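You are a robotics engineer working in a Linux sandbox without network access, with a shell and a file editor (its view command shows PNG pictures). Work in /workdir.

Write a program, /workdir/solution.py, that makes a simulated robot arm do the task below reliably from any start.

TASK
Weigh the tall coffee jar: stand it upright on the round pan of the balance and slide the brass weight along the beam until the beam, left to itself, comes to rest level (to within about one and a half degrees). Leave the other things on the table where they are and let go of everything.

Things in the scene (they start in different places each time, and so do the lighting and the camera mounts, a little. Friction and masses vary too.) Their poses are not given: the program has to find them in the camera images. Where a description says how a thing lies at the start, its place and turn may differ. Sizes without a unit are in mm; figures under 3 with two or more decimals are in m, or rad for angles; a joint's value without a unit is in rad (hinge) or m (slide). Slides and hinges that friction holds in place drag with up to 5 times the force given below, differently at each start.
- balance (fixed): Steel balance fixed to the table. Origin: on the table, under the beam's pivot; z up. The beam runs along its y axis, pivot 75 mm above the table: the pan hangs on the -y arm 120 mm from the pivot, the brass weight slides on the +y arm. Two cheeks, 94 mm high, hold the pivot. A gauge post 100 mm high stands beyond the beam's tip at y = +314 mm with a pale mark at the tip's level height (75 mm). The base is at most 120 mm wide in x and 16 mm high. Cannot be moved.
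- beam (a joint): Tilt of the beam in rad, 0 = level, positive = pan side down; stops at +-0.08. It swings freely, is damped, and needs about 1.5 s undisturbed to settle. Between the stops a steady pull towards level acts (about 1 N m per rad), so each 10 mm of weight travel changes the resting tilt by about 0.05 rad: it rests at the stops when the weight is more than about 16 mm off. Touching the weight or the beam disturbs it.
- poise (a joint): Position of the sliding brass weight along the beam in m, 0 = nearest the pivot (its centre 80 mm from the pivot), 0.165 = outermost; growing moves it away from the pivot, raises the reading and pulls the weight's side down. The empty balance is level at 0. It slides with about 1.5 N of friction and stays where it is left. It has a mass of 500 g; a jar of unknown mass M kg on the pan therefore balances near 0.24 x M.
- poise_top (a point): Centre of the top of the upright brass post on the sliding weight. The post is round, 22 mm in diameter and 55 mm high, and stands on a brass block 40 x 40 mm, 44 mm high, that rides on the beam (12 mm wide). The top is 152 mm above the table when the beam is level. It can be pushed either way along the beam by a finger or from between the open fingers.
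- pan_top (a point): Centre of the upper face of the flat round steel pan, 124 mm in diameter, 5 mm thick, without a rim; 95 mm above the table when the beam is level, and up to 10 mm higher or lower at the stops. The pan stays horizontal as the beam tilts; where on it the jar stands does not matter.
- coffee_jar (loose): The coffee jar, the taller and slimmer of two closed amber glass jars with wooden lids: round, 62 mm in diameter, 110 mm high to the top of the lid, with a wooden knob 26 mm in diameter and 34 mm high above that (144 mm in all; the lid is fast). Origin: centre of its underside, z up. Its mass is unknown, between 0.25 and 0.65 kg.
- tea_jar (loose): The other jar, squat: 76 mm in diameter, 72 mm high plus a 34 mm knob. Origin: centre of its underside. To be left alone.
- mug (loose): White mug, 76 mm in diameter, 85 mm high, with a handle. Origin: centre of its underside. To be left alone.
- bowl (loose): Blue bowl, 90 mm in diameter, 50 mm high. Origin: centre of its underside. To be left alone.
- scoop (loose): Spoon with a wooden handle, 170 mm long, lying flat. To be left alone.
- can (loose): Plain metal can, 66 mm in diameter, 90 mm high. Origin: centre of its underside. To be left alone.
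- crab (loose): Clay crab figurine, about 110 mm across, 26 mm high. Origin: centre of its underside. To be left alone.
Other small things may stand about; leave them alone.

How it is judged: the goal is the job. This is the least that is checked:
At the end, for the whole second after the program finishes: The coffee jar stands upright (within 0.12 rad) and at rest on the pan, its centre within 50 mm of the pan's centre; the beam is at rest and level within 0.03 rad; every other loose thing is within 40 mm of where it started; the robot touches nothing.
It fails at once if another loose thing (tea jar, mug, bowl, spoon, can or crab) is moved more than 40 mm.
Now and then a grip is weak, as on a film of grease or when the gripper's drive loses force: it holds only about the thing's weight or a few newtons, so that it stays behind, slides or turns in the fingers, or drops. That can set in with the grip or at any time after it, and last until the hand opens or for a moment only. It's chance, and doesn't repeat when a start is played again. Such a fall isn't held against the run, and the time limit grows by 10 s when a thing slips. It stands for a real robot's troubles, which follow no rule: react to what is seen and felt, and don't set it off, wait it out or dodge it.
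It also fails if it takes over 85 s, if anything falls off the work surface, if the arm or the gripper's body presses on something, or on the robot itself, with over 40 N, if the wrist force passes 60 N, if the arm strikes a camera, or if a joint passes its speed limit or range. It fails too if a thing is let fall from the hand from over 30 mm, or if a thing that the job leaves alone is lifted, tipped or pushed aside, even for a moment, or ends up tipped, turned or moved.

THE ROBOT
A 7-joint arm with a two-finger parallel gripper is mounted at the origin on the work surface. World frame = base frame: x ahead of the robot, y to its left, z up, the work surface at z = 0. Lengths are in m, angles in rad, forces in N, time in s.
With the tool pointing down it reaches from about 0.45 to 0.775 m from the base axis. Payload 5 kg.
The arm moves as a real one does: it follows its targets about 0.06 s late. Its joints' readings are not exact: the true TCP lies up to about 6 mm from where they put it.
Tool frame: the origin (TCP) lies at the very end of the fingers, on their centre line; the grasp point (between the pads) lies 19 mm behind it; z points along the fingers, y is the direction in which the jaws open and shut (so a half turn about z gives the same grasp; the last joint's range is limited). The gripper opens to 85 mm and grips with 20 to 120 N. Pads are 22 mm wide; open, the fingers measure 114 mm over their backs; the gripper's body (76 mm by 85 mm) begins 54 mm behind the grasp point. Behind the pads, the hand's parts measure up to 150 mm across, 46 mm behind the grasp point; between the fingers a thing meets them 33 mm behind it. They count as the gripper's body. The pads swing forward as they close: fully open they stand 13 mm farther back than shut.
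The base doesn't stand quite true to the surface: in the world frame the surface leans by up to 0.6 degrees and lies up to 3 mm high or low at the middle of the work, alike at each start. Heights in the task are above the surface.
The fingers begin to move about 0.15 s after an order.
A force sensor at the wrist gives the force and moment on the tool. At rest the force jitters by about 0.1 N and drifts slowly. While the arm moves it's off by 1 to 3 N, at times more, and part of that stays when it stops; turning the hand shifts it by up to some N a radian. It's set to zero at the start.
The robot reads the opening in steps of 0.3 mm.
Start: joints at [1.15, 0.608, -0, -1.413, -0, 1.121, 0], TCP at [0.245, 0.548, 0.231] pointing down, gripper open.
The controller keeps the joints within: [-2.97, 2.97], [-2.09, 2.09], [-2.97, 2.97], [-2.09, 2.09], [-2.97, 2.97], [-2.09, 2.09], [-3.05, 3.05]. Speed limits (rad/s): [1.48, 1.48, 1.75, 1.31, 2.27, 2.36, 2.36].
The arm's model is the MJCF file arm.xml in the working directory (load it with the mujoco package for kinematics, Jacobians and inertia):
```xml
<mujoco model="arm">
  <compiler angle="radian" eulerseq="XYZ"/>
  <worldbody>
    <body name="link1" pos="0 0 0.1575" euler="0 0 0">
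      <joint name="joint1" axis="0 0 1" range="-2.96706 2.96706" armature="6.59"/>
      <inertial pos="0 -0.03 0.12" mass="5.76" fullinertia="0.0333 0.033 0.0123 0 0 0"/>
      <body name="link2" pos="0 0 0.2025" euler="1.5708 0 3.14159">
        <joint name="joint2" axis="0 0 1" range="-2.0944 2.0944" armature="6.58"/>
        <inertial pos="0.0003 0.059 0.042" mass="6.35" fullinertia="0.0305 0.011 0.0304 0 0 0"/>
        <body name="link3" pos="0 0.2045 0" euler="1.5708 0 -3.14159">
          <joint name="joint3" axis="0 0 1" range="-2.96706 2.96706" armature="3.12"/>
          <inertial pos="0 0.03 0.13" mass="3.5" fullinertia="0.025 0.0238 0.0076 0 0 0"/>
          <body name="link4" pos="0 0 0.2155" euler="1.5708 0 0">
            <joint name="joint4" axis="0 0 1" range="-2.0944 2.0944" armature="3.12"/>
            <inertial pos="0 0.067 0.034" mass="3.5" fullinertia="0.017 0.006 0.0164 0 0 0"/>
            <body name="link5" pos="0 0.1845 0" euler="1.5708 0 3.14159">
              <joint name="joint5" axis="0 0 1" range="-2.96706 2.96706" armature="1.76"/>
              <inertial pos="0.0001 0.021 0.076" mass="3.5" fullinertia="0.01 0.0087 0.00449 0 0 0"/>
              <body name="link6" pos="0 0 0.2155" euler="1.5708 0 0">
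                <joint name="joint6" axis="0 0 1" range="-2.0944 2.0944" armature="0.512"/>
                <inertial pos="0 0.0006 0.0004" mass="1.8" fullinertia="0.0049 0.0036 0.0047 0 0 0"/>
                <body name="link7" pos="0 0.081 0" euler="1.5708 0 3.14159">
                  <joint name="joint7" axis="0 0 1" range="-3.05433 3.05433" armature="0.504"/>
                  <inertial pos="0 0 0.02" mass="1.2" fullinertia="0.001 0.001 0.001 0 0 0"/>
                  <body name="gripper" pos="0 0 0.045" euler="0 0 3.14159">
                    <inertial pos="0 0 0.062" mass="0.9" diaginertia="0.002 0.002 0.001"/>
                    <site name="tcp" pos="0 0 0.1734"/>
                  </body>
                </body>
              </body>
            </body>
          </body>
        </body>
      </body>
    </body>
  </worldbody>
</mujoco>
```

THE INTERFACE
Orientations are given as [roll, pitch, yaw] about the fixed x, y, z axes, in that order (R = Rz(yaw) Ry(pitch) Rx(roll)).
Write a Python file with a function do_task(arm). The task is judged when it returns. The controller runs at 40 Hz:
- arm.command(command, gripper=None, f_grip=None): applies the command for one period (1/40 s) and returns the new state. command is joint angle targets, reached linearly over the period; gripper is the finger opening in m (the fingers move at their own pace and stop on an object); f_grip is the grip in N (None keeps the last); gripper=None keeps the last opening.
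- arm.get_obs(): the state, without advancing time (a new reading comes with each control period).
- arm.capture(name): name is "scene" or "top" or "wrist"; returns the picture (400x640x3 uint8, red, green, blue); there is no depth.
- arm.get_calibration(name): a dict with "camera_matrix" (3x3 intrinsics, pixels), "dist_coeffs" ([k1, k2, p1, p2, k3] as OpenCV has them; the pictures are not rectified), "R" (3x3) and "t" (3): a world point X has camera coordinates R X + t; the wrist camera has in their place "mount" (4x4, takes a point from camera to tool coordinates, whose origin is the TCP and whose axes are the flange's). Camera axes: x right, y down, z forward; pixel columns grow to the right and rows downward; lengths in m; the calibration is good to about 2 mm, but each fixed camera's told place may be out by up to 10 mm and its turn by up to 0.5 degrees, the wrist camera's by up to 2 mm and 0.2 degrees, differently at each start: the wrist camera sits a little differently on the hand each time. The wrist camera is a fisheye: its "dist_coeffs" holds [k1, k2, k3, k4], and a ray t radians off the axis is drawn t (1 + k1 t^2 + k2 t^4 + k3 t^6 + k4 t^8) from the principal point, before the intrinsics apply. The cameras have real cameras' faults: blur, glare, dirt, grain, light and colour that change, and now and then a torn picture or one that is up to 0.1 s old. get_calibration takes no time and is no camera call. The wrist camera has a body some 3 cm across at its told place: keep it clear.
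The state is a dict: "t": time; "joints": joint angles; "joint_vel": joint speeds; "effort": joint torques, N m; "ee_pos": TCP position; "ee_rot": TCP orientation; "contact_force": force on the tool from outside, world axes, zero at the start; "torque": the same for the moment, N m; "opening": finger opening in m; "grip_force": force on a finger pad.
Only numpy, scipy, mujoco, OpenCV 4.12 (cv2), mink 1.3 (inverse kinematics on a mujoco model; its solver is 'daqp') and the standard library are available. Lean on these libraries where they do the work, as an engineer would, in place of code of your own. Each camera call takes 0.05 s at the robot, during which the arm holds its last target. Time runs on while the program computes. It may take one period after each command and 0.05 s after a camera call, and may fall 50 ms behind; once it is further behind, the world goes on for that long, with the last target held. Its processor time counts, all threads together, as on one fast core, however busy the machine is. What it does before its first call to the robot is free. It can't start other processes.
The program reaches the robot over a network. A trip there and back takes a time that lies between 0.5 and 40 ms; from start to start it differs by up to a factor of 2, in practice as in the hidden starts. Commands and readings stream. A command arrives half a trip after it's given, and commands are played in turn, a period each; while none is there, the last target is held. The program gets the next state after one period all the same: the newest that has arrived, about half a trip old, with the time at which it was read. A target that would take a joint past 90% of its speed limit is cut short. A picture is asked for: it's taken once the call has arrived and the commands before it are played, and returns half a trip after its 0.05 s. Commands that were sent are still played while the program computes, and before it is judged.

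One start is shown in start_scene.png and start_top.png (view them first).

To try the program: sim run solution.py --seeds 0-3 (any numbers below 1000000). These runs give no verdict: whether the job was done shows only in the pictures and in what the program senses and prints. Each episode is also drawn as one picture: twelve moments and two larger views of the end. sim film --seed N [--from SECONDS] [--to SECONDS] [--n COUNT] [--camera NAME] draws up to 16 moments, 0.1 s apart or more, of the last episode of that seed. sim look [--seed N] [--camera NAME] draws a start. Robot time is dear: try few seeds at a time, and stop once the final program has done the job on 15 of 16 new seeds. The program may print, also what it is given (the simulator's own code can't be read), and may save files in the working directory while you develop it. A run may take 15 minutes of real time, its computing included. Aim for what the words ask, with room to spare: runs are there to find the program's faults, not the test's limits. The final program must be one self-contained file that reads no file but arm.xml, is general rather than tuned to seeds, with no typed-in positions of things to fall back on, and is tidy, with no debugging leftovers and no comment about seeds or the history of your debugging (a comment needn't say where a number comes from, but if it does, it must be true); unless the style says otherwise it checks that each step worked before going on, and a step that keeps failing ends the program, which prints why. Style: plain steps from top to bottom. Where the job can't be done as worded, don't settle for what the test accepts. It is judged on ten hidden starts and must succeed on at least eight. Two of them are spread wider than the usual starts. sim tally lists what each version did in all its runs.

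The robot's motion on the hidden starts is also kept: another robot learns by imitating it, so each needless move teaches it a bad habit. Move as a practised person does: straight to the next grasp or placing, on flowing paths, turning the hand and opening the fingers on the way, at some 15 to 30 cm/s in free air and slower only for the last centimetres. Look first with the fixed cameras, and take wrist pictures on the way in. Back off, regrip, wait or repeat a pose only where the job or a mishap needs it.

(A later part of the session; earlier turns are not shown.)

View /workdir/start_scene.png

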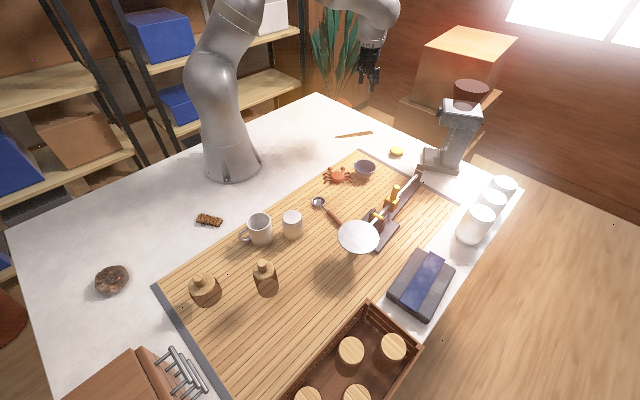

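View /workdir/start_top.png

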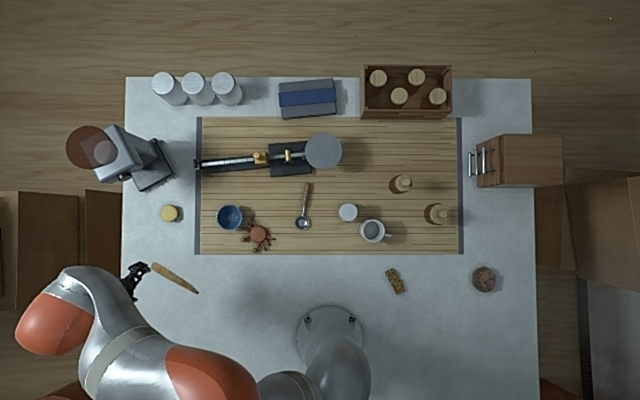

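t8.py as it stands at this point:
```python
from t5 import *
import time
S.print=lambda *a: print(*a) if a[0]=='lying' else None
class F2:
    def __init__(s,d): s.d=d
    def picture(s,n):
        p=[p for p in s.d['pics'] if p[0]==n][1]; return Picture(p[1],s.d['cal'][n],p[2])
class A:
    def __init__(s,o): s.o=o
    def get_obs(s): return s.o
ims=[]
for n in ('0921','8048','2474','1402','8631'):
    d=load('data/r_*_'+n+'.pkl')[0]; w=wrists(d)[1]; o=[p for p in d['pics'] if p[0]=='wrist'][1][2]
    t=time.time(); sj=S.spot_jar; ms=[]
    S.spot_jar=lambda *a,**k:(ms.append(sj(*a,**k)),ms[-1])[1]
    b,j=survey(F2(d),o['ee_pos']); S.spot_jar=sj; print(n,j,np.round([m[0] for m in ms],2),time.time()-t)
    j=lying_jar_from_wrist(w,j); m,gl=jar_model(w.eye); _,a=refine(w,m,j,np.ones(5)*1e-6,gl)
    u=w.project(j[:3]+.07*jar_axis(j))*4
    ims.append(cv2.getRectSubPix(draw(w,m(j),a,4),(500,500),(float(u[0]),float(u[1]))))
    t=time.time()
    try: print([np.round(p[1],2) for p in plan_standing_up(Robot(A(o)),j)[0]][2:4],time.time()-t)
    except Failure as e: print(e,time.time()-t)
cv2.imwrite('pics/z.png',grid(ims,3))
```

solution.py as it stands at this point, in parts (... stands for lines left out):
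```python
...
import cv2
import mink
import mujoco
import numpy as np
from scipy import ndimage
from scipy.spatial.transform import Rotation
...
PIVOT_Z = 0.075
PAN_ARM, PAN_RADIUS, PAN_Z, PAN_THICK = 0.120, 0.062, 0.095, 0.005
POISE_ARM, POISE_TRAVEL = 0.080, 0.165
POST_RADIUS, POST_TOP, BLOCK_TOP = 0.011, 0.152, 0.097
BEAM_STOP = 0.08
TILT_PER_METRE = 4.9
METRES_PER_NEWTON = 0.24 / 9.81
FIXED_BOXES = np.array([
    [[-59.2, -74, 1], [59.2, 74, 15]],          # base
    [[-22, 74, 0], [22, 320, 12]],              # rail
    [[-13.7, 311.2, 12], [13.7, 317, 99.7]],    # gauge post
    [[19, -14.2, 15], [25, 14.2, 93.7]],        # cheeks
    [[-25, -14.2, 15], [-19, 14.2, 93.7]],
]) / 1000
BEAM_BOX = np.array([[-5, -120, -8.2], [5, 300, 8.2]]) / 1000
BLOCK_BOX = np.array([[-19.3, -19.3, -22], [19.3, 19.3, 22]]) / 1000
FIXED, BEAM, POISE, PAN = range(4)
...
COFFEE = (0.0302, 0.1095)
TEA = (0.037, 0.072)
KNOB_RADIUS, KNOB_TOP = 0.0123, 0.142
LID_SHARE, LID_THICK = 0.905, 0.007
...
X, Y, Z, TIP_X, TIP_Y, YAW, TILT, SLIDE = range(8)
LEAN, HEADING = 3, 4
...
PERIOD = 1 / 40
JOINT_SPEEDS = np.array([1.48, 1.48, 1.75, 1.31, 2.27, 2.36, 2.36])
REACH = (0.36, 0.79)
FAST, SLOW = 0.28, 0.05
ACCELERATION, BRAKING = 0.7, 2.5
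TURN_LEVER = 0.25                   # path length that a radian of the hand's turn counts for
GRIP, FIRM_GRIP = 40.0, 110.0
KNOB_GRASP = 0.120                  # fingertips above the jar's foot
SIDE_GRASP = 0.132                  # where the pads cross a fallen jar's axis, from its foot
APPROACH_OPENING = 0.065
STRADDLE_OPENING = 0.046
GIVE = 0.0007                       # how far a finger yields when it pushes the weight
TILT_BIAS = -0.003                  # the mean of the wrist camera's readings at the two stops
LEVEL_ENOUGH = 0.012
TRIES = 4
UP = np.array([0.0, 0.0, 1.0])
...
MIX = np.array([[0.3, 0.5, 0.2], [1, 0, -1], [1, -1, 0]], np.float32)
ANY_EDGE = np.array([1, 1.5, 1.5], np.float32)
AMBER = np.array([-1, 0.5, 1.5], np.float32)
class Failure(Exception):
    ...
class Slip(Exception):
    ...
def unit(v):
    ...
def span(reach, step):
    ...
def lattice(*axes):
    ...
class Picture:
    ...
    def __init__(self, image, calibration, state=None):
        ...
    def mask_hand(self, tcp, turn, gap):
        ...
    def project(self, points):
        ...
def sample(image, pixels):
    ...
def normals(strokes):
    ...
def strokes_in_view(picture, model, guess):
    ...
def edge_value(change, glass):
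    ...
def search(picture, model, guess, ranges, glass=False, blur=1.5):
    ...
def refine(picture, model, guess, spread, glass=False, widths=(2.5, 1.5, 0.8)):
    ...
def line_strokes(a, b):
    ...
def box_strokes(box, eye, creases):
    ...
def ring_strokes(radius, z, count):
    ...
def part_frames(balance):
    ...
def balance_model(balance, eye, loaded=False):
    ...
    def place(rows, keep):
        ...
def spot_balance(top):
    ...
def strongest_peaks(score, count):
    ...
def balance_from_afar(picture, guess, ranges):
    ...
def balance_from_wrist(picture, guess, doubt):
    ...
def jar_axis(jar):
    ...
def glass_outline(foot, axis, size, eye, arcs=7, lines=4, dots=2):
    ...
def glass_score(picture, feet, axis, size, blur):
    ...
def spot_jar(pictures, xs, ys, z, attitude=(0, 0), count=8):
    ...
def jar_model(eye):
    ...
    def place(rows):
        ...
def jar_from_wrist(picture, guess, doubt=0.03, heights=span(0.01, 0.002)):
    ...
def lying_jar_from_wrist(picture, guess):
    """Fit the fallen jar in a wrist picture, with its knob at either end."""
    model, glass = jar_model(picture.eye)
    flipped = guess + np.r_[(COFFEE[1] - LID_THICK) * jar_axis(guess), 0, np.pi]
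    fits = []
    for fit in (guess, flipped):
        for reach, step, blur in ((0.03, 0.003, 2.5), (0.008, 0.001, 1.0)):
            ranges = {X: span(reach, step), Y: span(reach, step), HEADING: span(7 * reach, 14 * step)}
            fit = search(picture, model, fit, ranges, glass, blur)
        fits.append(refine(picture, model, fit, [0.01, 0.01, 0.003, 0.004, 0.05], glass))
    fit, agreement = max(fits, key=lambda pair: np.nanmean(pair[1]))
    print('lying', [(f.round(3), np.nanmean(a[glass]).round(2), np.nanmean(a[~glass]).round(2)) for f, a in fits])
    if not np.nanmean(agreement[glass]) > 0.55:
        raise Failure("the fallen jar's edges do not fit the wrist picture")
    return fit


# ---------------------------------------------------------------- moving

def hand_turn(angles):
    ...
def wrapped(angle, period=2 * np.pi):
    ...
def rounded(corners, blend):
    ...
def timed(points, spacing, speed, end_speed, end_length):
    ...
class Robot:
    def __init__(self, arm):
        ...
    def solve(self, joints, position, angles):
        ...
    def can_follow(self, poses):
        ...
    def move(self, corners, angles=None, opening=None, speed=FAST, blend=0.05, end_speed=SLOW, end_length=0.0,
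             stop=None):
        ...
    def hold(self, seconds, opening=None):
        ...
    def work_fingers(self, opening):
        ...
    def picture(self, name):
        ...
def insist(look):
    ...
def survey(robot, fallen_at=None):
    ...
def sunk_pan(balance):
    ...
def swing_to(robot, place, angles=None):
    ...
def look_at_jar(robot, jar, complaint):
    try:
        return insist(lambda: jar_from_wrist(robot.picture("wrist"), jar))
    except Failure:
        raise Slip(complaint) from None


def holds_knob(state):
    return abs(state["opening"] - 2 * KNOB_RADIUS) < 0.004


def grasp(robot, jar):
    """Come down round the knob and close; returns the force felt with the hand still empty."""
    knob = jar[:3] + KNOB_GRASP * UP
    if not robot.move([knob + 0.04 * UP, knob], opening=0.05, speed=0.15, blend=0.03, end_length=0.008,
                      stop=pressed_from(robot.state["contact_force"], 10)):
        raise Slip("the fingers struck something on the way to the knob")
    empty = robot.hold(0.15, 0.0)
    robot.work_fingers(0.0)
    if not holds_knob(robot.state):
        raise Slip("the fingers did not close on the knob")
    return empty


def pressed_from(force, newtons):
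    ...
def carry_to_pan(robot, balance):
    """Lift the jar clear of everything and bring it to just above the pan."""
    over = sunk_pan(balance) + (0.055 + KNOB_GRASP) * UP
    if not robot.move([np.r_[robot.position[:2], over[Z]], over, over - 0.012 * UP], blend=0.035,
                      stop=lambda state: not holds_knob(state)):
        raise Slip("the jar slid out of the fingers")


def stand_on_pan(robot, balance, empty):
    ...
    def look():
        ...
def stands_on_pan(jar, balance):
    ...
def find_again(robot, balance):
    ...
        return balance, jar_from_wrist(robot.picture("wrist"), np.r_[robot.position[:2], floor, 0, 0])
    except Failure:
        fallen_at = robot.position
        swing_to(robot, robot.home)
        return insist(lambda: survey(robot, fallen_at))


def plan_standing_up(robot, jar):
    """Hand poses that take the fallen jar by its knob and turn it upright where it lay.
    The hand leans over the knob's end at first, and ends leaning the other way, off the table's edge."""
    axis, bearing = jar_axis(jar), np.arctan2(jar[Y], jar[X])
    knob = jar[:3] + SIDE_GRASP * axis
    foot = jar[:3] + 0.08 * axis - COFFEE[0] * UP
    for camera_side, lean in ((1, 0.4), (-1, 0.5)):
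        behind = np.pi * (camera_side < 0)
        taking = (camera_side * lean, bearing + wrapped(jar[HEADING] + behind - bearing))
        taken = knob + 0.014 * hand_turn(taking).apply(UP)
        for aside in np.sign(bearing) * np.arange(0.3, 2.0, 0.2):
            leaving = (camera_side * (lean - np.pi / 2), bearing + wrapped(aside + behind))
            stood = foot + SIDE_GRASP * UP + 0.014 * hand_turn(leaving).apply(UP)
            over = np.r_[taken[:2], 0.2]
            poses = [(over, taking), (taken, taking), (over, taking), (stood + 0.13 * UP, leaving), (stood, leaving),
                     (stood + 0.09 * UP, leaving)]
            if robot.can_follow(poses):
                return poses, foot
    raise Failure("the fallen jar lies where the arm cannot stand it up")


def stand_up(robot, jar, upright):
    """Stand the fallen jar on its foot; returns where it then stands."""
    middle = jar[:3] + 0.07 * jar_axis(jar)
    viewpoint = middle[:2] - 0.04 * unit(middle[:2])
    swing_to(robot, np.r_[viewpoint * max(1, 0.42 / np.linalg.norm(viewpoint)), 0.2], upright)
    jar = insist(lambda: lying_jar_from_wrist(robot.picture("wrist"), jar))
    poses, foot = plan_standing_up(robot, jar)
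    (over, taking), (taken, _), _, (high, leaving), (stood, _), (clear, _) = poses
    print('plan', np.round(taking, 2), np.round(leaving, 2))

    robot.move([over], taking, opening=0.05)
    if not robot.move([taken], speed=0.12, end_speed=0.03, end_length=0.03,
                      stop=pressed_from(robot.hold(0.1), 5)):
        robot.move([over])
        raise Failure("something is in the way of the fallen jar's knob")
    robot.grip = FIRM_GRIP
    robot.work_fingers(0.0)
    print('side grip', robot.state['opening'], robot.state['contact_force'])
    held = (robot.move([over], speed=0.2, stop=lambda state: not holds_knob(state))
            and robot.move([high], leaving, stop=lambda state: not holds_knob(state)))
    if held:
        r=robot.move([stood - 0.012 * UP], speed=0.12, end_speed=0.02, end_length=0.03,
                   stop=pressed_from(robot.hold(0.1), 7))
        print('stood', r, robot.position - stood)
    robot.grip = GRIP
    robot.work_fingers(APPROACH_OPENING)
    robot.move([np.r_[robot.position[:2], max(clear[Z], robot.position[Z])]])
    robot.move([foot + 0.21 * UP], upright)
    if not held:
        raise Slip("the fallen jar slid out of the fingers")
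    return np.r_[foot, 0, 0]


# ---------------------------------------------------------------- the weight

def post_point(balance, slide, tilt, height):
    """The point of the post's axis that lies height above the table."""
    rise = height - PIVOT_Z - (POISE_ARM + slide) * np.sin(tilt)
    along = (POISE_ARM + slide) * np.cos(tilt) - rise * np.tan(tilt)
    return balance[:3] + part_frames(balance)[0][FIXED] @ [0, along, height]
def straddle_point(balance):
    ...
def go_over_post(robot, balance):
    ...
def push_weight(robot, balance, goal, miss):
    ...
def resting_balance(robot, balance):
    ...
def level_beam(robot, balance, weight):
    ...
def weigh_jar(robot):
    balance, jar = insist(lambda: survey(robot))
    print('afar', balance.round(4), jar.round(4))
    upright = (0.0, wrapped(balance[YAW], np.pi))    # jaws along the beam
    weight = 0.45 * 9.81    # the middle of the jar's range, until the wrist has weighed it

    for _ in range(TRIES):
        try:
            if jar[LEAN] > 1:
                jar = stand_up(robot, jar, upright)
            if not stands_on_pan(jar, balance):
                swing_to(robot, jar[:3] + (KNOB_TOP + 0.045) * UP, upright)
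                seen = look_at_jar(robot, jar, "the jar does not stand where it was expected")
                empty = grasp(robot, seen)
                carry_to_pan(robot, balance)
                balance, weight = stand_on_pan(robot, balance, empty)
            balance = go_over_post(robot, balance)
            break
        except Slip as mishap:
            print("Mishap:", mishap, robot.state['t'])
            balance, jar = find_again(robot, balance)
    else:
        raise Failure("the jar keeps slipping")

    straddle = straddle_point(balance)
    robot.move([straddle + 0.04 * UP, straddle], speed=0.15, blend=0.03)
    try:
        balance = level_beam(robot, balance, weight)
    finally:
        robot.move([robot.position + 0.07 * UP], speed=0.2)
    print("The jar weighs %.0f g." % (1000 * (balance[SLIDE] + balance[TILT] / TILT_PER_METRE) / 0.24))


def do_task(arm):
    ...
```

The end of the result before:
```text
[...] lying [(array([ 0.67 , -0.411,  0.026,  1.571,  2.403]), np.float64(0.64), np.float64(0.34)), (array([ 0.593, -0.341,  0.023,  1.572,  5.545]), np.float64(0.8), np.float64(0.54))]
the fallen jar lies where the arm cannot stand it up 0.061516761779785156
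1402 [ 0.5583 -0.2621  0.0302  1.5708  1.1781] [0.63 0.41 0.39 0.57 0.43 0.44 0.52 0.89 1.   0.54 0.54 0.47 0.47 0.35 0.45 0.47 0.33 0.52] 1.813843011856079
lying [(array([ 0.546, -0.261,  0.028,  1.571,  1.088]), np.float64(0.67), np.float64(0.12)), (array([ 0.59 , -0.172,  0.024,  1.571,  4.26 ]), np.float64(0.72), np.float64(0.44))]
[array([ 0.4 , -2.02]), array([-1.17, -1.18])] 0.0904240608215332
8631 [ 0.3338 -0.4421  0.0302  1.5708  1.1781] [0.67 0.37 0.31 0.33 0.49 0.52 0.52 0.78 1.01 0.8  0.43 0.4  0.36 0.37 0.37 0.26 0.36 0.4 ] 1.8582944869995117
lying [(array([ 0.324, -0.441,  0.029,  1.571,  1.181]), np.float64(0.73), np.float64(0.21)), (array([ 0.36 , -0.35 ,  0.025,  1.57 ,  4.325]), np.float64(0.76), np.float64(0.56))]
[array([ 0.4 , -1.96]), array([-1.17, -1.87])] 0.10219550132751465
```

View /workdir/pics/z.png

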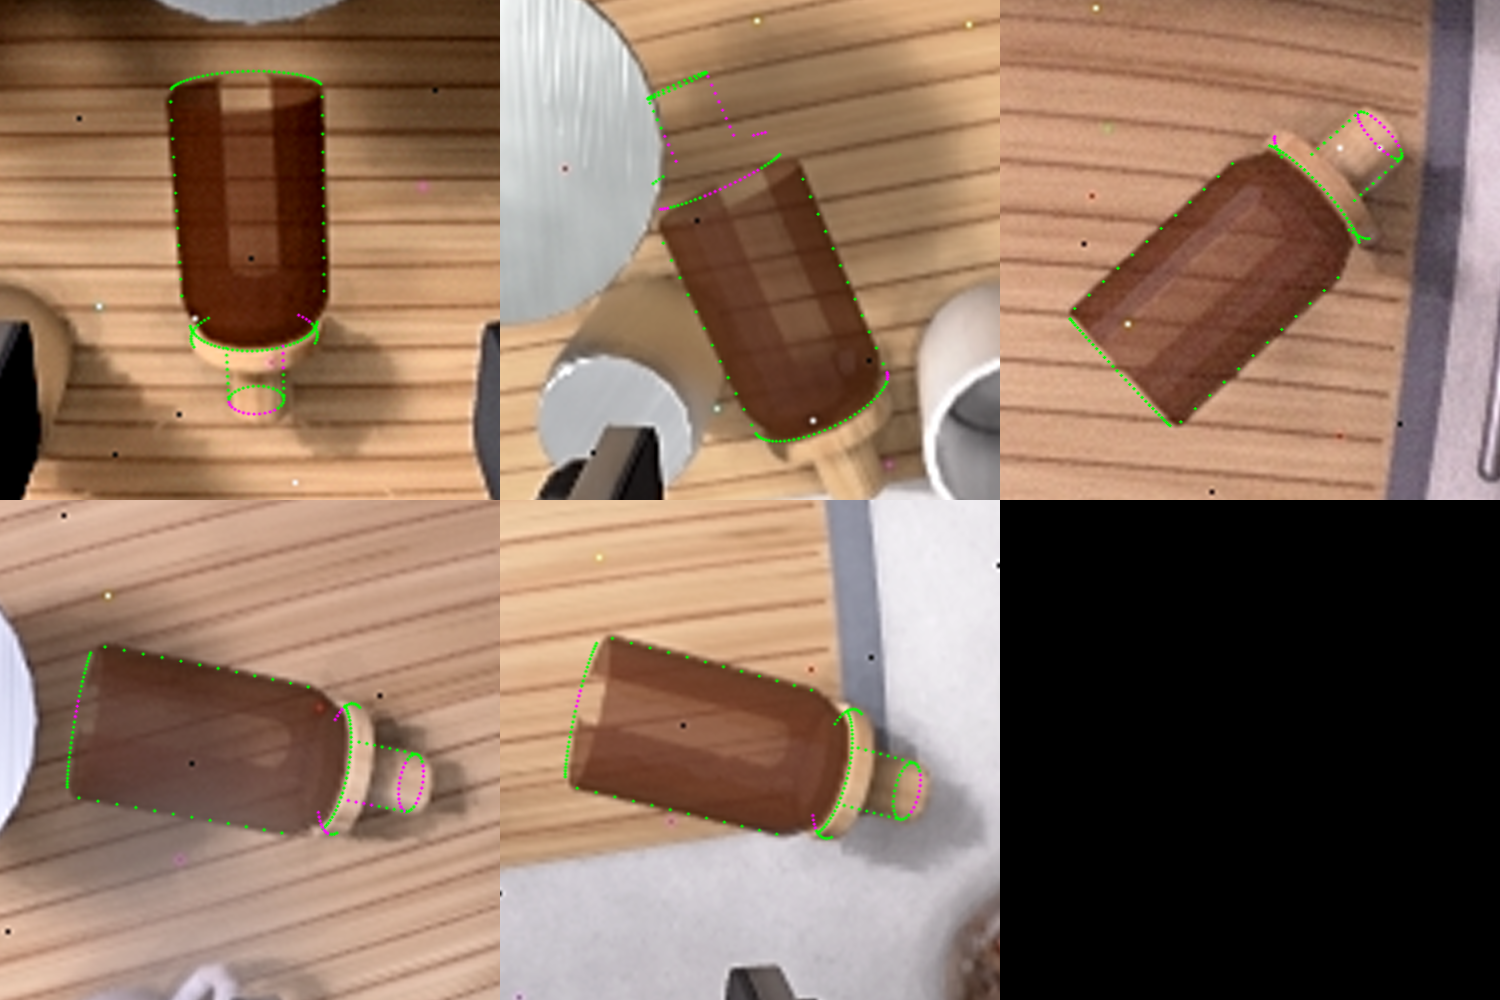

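```bash
cd /workdir; python - <<'E'
s=open('solution.py').read()
def rep(a,b):
    global s
    assert a in s,a
    s=s.replace(a,b)
def between(a,b,new):
    global s
    i=s.index(a); j=s.index(b,i); s=s[:i]+new+s[j:]
between("    fits = []\n    for fit in (guess, flipped)","    if not np.nanmean(agreement[glass]) > 0.55",'''    fits = []
    for fit in (guess, flipped):
        for reach, step, blur in ((0.03, 0.003, 2.5), (0.008, 0.001, 1.0)):
            ranges = {X: span(reach, step), Y: span(reach, step), HEADING: span(7 * reach, 14 * step)}
            fit = search(picture, model, fit, ranges, glass, blur)
        fit, agreement = refine(picture, model, fit, [0.01, 0.01, 0.0005, 0.004, 0.05], glass)
        # The glass fills its corners at the foot, but not at the shoulder under the lid.
        axis = jar_axis(fit)
        corners = fit[:3] + lattice([0.005, 0.098], [-0.026, 0.026]) @ [axis, np.cross(UP, axis)]
        foot, shoulder = (sample(picture.colour, picture.project(corners)) @ AMBER).reshape(2, 2).mean(1)
        fits.append((np.nanmean(agreement) + 0.3 * np.tanh((foot - shoulder) / 0.3), fit, agreement))
    _, fit, agreement = max(fits, key=lambda each: each[0])
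    print('lying', [(round(m, 2), f.round(3), np.nanmean(a[glass]).round(2), np.nanmean(a[~glass]).round(2)) for m, f, a in fits])
''')
between("def plan_standing_up","# ---------------------------------------------------------------- the weight",'''def plan_righting(robot, jar, balance):
    """Hand poses that take the fallen jar by its knob and stand it on the pan. The hand leans over
    the knob's end at first, and ends leaning the other way, towards one side of the robot's base."""
    axis, pan = jar_axis(jar), sunk_pan(balance)
    knob = jar[:3] + SIDE_GRASP * axis
    bearing = np.arctan2(knob[Y], knob[X])
    for lean, camera_side in lattice([0.4, 0.2, 0.0], [1, -1]):
        behind = np.pi * (camera_side < 0)
        taking = (camera_side * lean, bearing + wrapped(jar[HEADING] + behind - bearing))
        taken = knob + 0.014 * hand_turn(taking).apply(UP)
        over = np.r_[(taken + 0.1 * lean * axis)[:2], 0.29]
        for aside in (0.6, -0.6, 0.85, -0.85, 1.1, -1.1):
            leaving = (camera_side * (lean - np.pi / 2), np.arctan2(pan[Y], pan[X]) + wrapped(aside + behind))
            stood = pan + SIDE_GRASP * UP + 0.014 * hand_turn(leaving).apply(UP)
            poses = [(over, taking), (taken, taking), (over, taking), (stood + 0.07 * UP, leaving), (stood, leaving)]
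            if robot.can_follow(poses):
                return poses
    raise Failure("the fallen jar lies where the arm cannot pick it up")


def right_onto_pan(robot, jar, balance, upright):
    """Pick the fallen jar up, turn it upright and stand it on the pan. Returns its weight."""
    middle = jar[:3] + 0.07 * jar_axis(jar)
    viewpoint = middle[:2] - 0.05 * unit(middle[:2])
    swing_to(robot, np.r_[viewpoint * max(1, 0.4 / np.linalg.norm(viewpoint)), 0.24], upright)
    jar = insist(lambda: lying_jar_from_wrist(robot.picture("wrist"), jar))
    (over, taking), (taken, _), _, (high, leaving), (stood, _) = plan_righting(robot, jar, balance)
    print('plan', np.round(taking, 2), np.round(leaving, 2))

    robot.move([over], taking, opening=0.05)
    if not robot.move([taken], speed=0.15, end_speed=0.03, end_length=0.03, stop=pressed_from(robot.hold(0.1), 6)):
        robot.move([over])
        raise Failure("something is in the way of the fallen jar's knob")
    robot.grip = FIRM_GRIP
    robot.work_fingers(0.0)
    print('side grip', robot.state['opening'], robot.state['contact_force'])
    held = robot.move([over], speed=0.2, stop=lost_knob) and robot.move([high], leaving, stop=lost_knob)
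    loaded = robot.hold(0.3)
    if held:
        r=robot.move([stood - 0.01 * UP], speed=0.08, end_speed=0.02, end_length=0.025, stop=pressed_from(loaded, 8))
        print('stood', r, robot.position - stood)
    robot.grip = GRIP
    robot.work_fingers(APPROACH_OPENING)
    weight = (robot.hold(0.1) - loaded)[Z]
    robot.move([np.r_[robot.position[:2], high[Z]]])
    robot.move([robot.position], upright)
    if not held:
        raise Slip("the fallen jar slid out of the fingers")
    return weight


''')
rep('''def holds_knob(state):
    return abs(state["opening"] - 2 * KNOB_RADIUS) < 0.004''','''def lost_knob(state):
    return abs(state["opening"] - 2 * KNOB_RADIUS) > 0.004''')
s=s.replace("stop=lambda state: not holds_knob(state)","stop=lost_knob").replace("not holds_knob(","lost_knob(")
rep('''                jar = stand_up(robot, jar, upright)
            if not stands_on_pan''','''                weight = right_onto_pan(robot, jar, balance, upright)
            elif not stands_on_pan''')
open('solution.py','w').write(s)
E
sed -i 's/plan_standing_up(Robot(A(o)),j)\[0\]/plan_righting(Robot(A(o)),j,b)/' t8.py; python t8.py | sed 's/np.float64//g'
```

```text
0921 [ 0.4681 -0.1888  0.0302  1.5708  0.    ] [0.61 0.32 0.98 0.86 0.4  0.46 0.55 0.58 0.49 0.5  0.4  0.36 0.3  0.27 0.28 0.4  0.41 0.64] 1.2804343700408936
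lying [((0.81), array([ 0.464, -0.194,  0.03 ,  1.571,  0.056]), (0.71), (0.22)), ((0.83), array([ 0.559, -0.19 ,  0.03 ,  1.572,  3.159]), (0.72), (0.61))]
[array([ 0.2 , -3.12]), array([-1.37, -0.88])] 0.07845187187194824
8048 [ 0.3602 -0.1338  0.0302  1.5708  0.1963] [0.66 0.34 0.89 1.06 0.83 0.73 0.64 0.46 0.47 0.47 0.44 0.35 0.48 0.48 0.45 0.46 0.42 0.48] 1.3180732727050781
lying [((0.91), array([ 0.353, -0.138,  0.03 ,  1.571,  0.199]), (0.7), (0.48)), ((0.76), array([ 0.45 , -0.117,  0.03 ,  1.571,  3.493]), (0.46), (0.54))]
[array([0.4, 0.2]), array([-1.17,  1.  ])] 0.07642960548400879
2474 [ 0.677  -0.4035  0.0302  1.5708  2.3562] [0.65 0.37 0.48 0.43 0.42 0.54 0.47 0.39 0.43 0.54 0.47 0.54 0.41 0.63 1.04 0.9  0.39 0.41] 1.2548246383666992
lying [((0.19), array([ 0.671, -0.41 ,  0.03 ,  1.571,  2.408]), (0.61), (0.3)), ((0.34), array([ 0.591, -0.338,  0.03 ,  1.57 ,  5.545]), (0.62), (0.55))]
the fallen jar lies where the arm cannot pick it up 0.1087484359741211
1402 [ 0.5583 -0.2621  0.0302  1.5708  1.1781] [0.63 0.41 0.39 0.57 0.43 0.44 0.52 0.89 1.   0.54 0.54 0.47 0.47 0.35 0.45 0.47 0.33 0.52] 1.3150241374969482
lying [((0.63), array([ 0.547, -0.259,  0.03 ,  1.57 ,  1.075]), (0.63), (0.12)), ((0.69), array([ 0.593, -0.17 ,  0.03 ,  1.571,  4.255]), (0.56), (0.49))]
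[array([ 0.4 , -2.03]), array([-1.17, -0.75])] 0.03608298301696777
8631 [ 0.3338 -0.4421  0.0302  1.5708  1.1781] [0.67 0.37 0.31 0.33 0.49 0.52 0.52 0.78 1.01 0.8  0.43 0.4  0.36 0.37 0.37 0.26 0.36 0.4 ] 1.396432638168335
lying [((0.83), array([ 0.325, -0.441,  0.03 ,  1.571,  1.183]), (0.71), (0.23)), ((0.71), array([ 0.361, -0.349,  0.03 ,  1.57 ,  4.328]), (0.65), (0.62))]
[array([0.4 , 1.18]), array([-1.17,  0.23])] 0.02133464813232422
```

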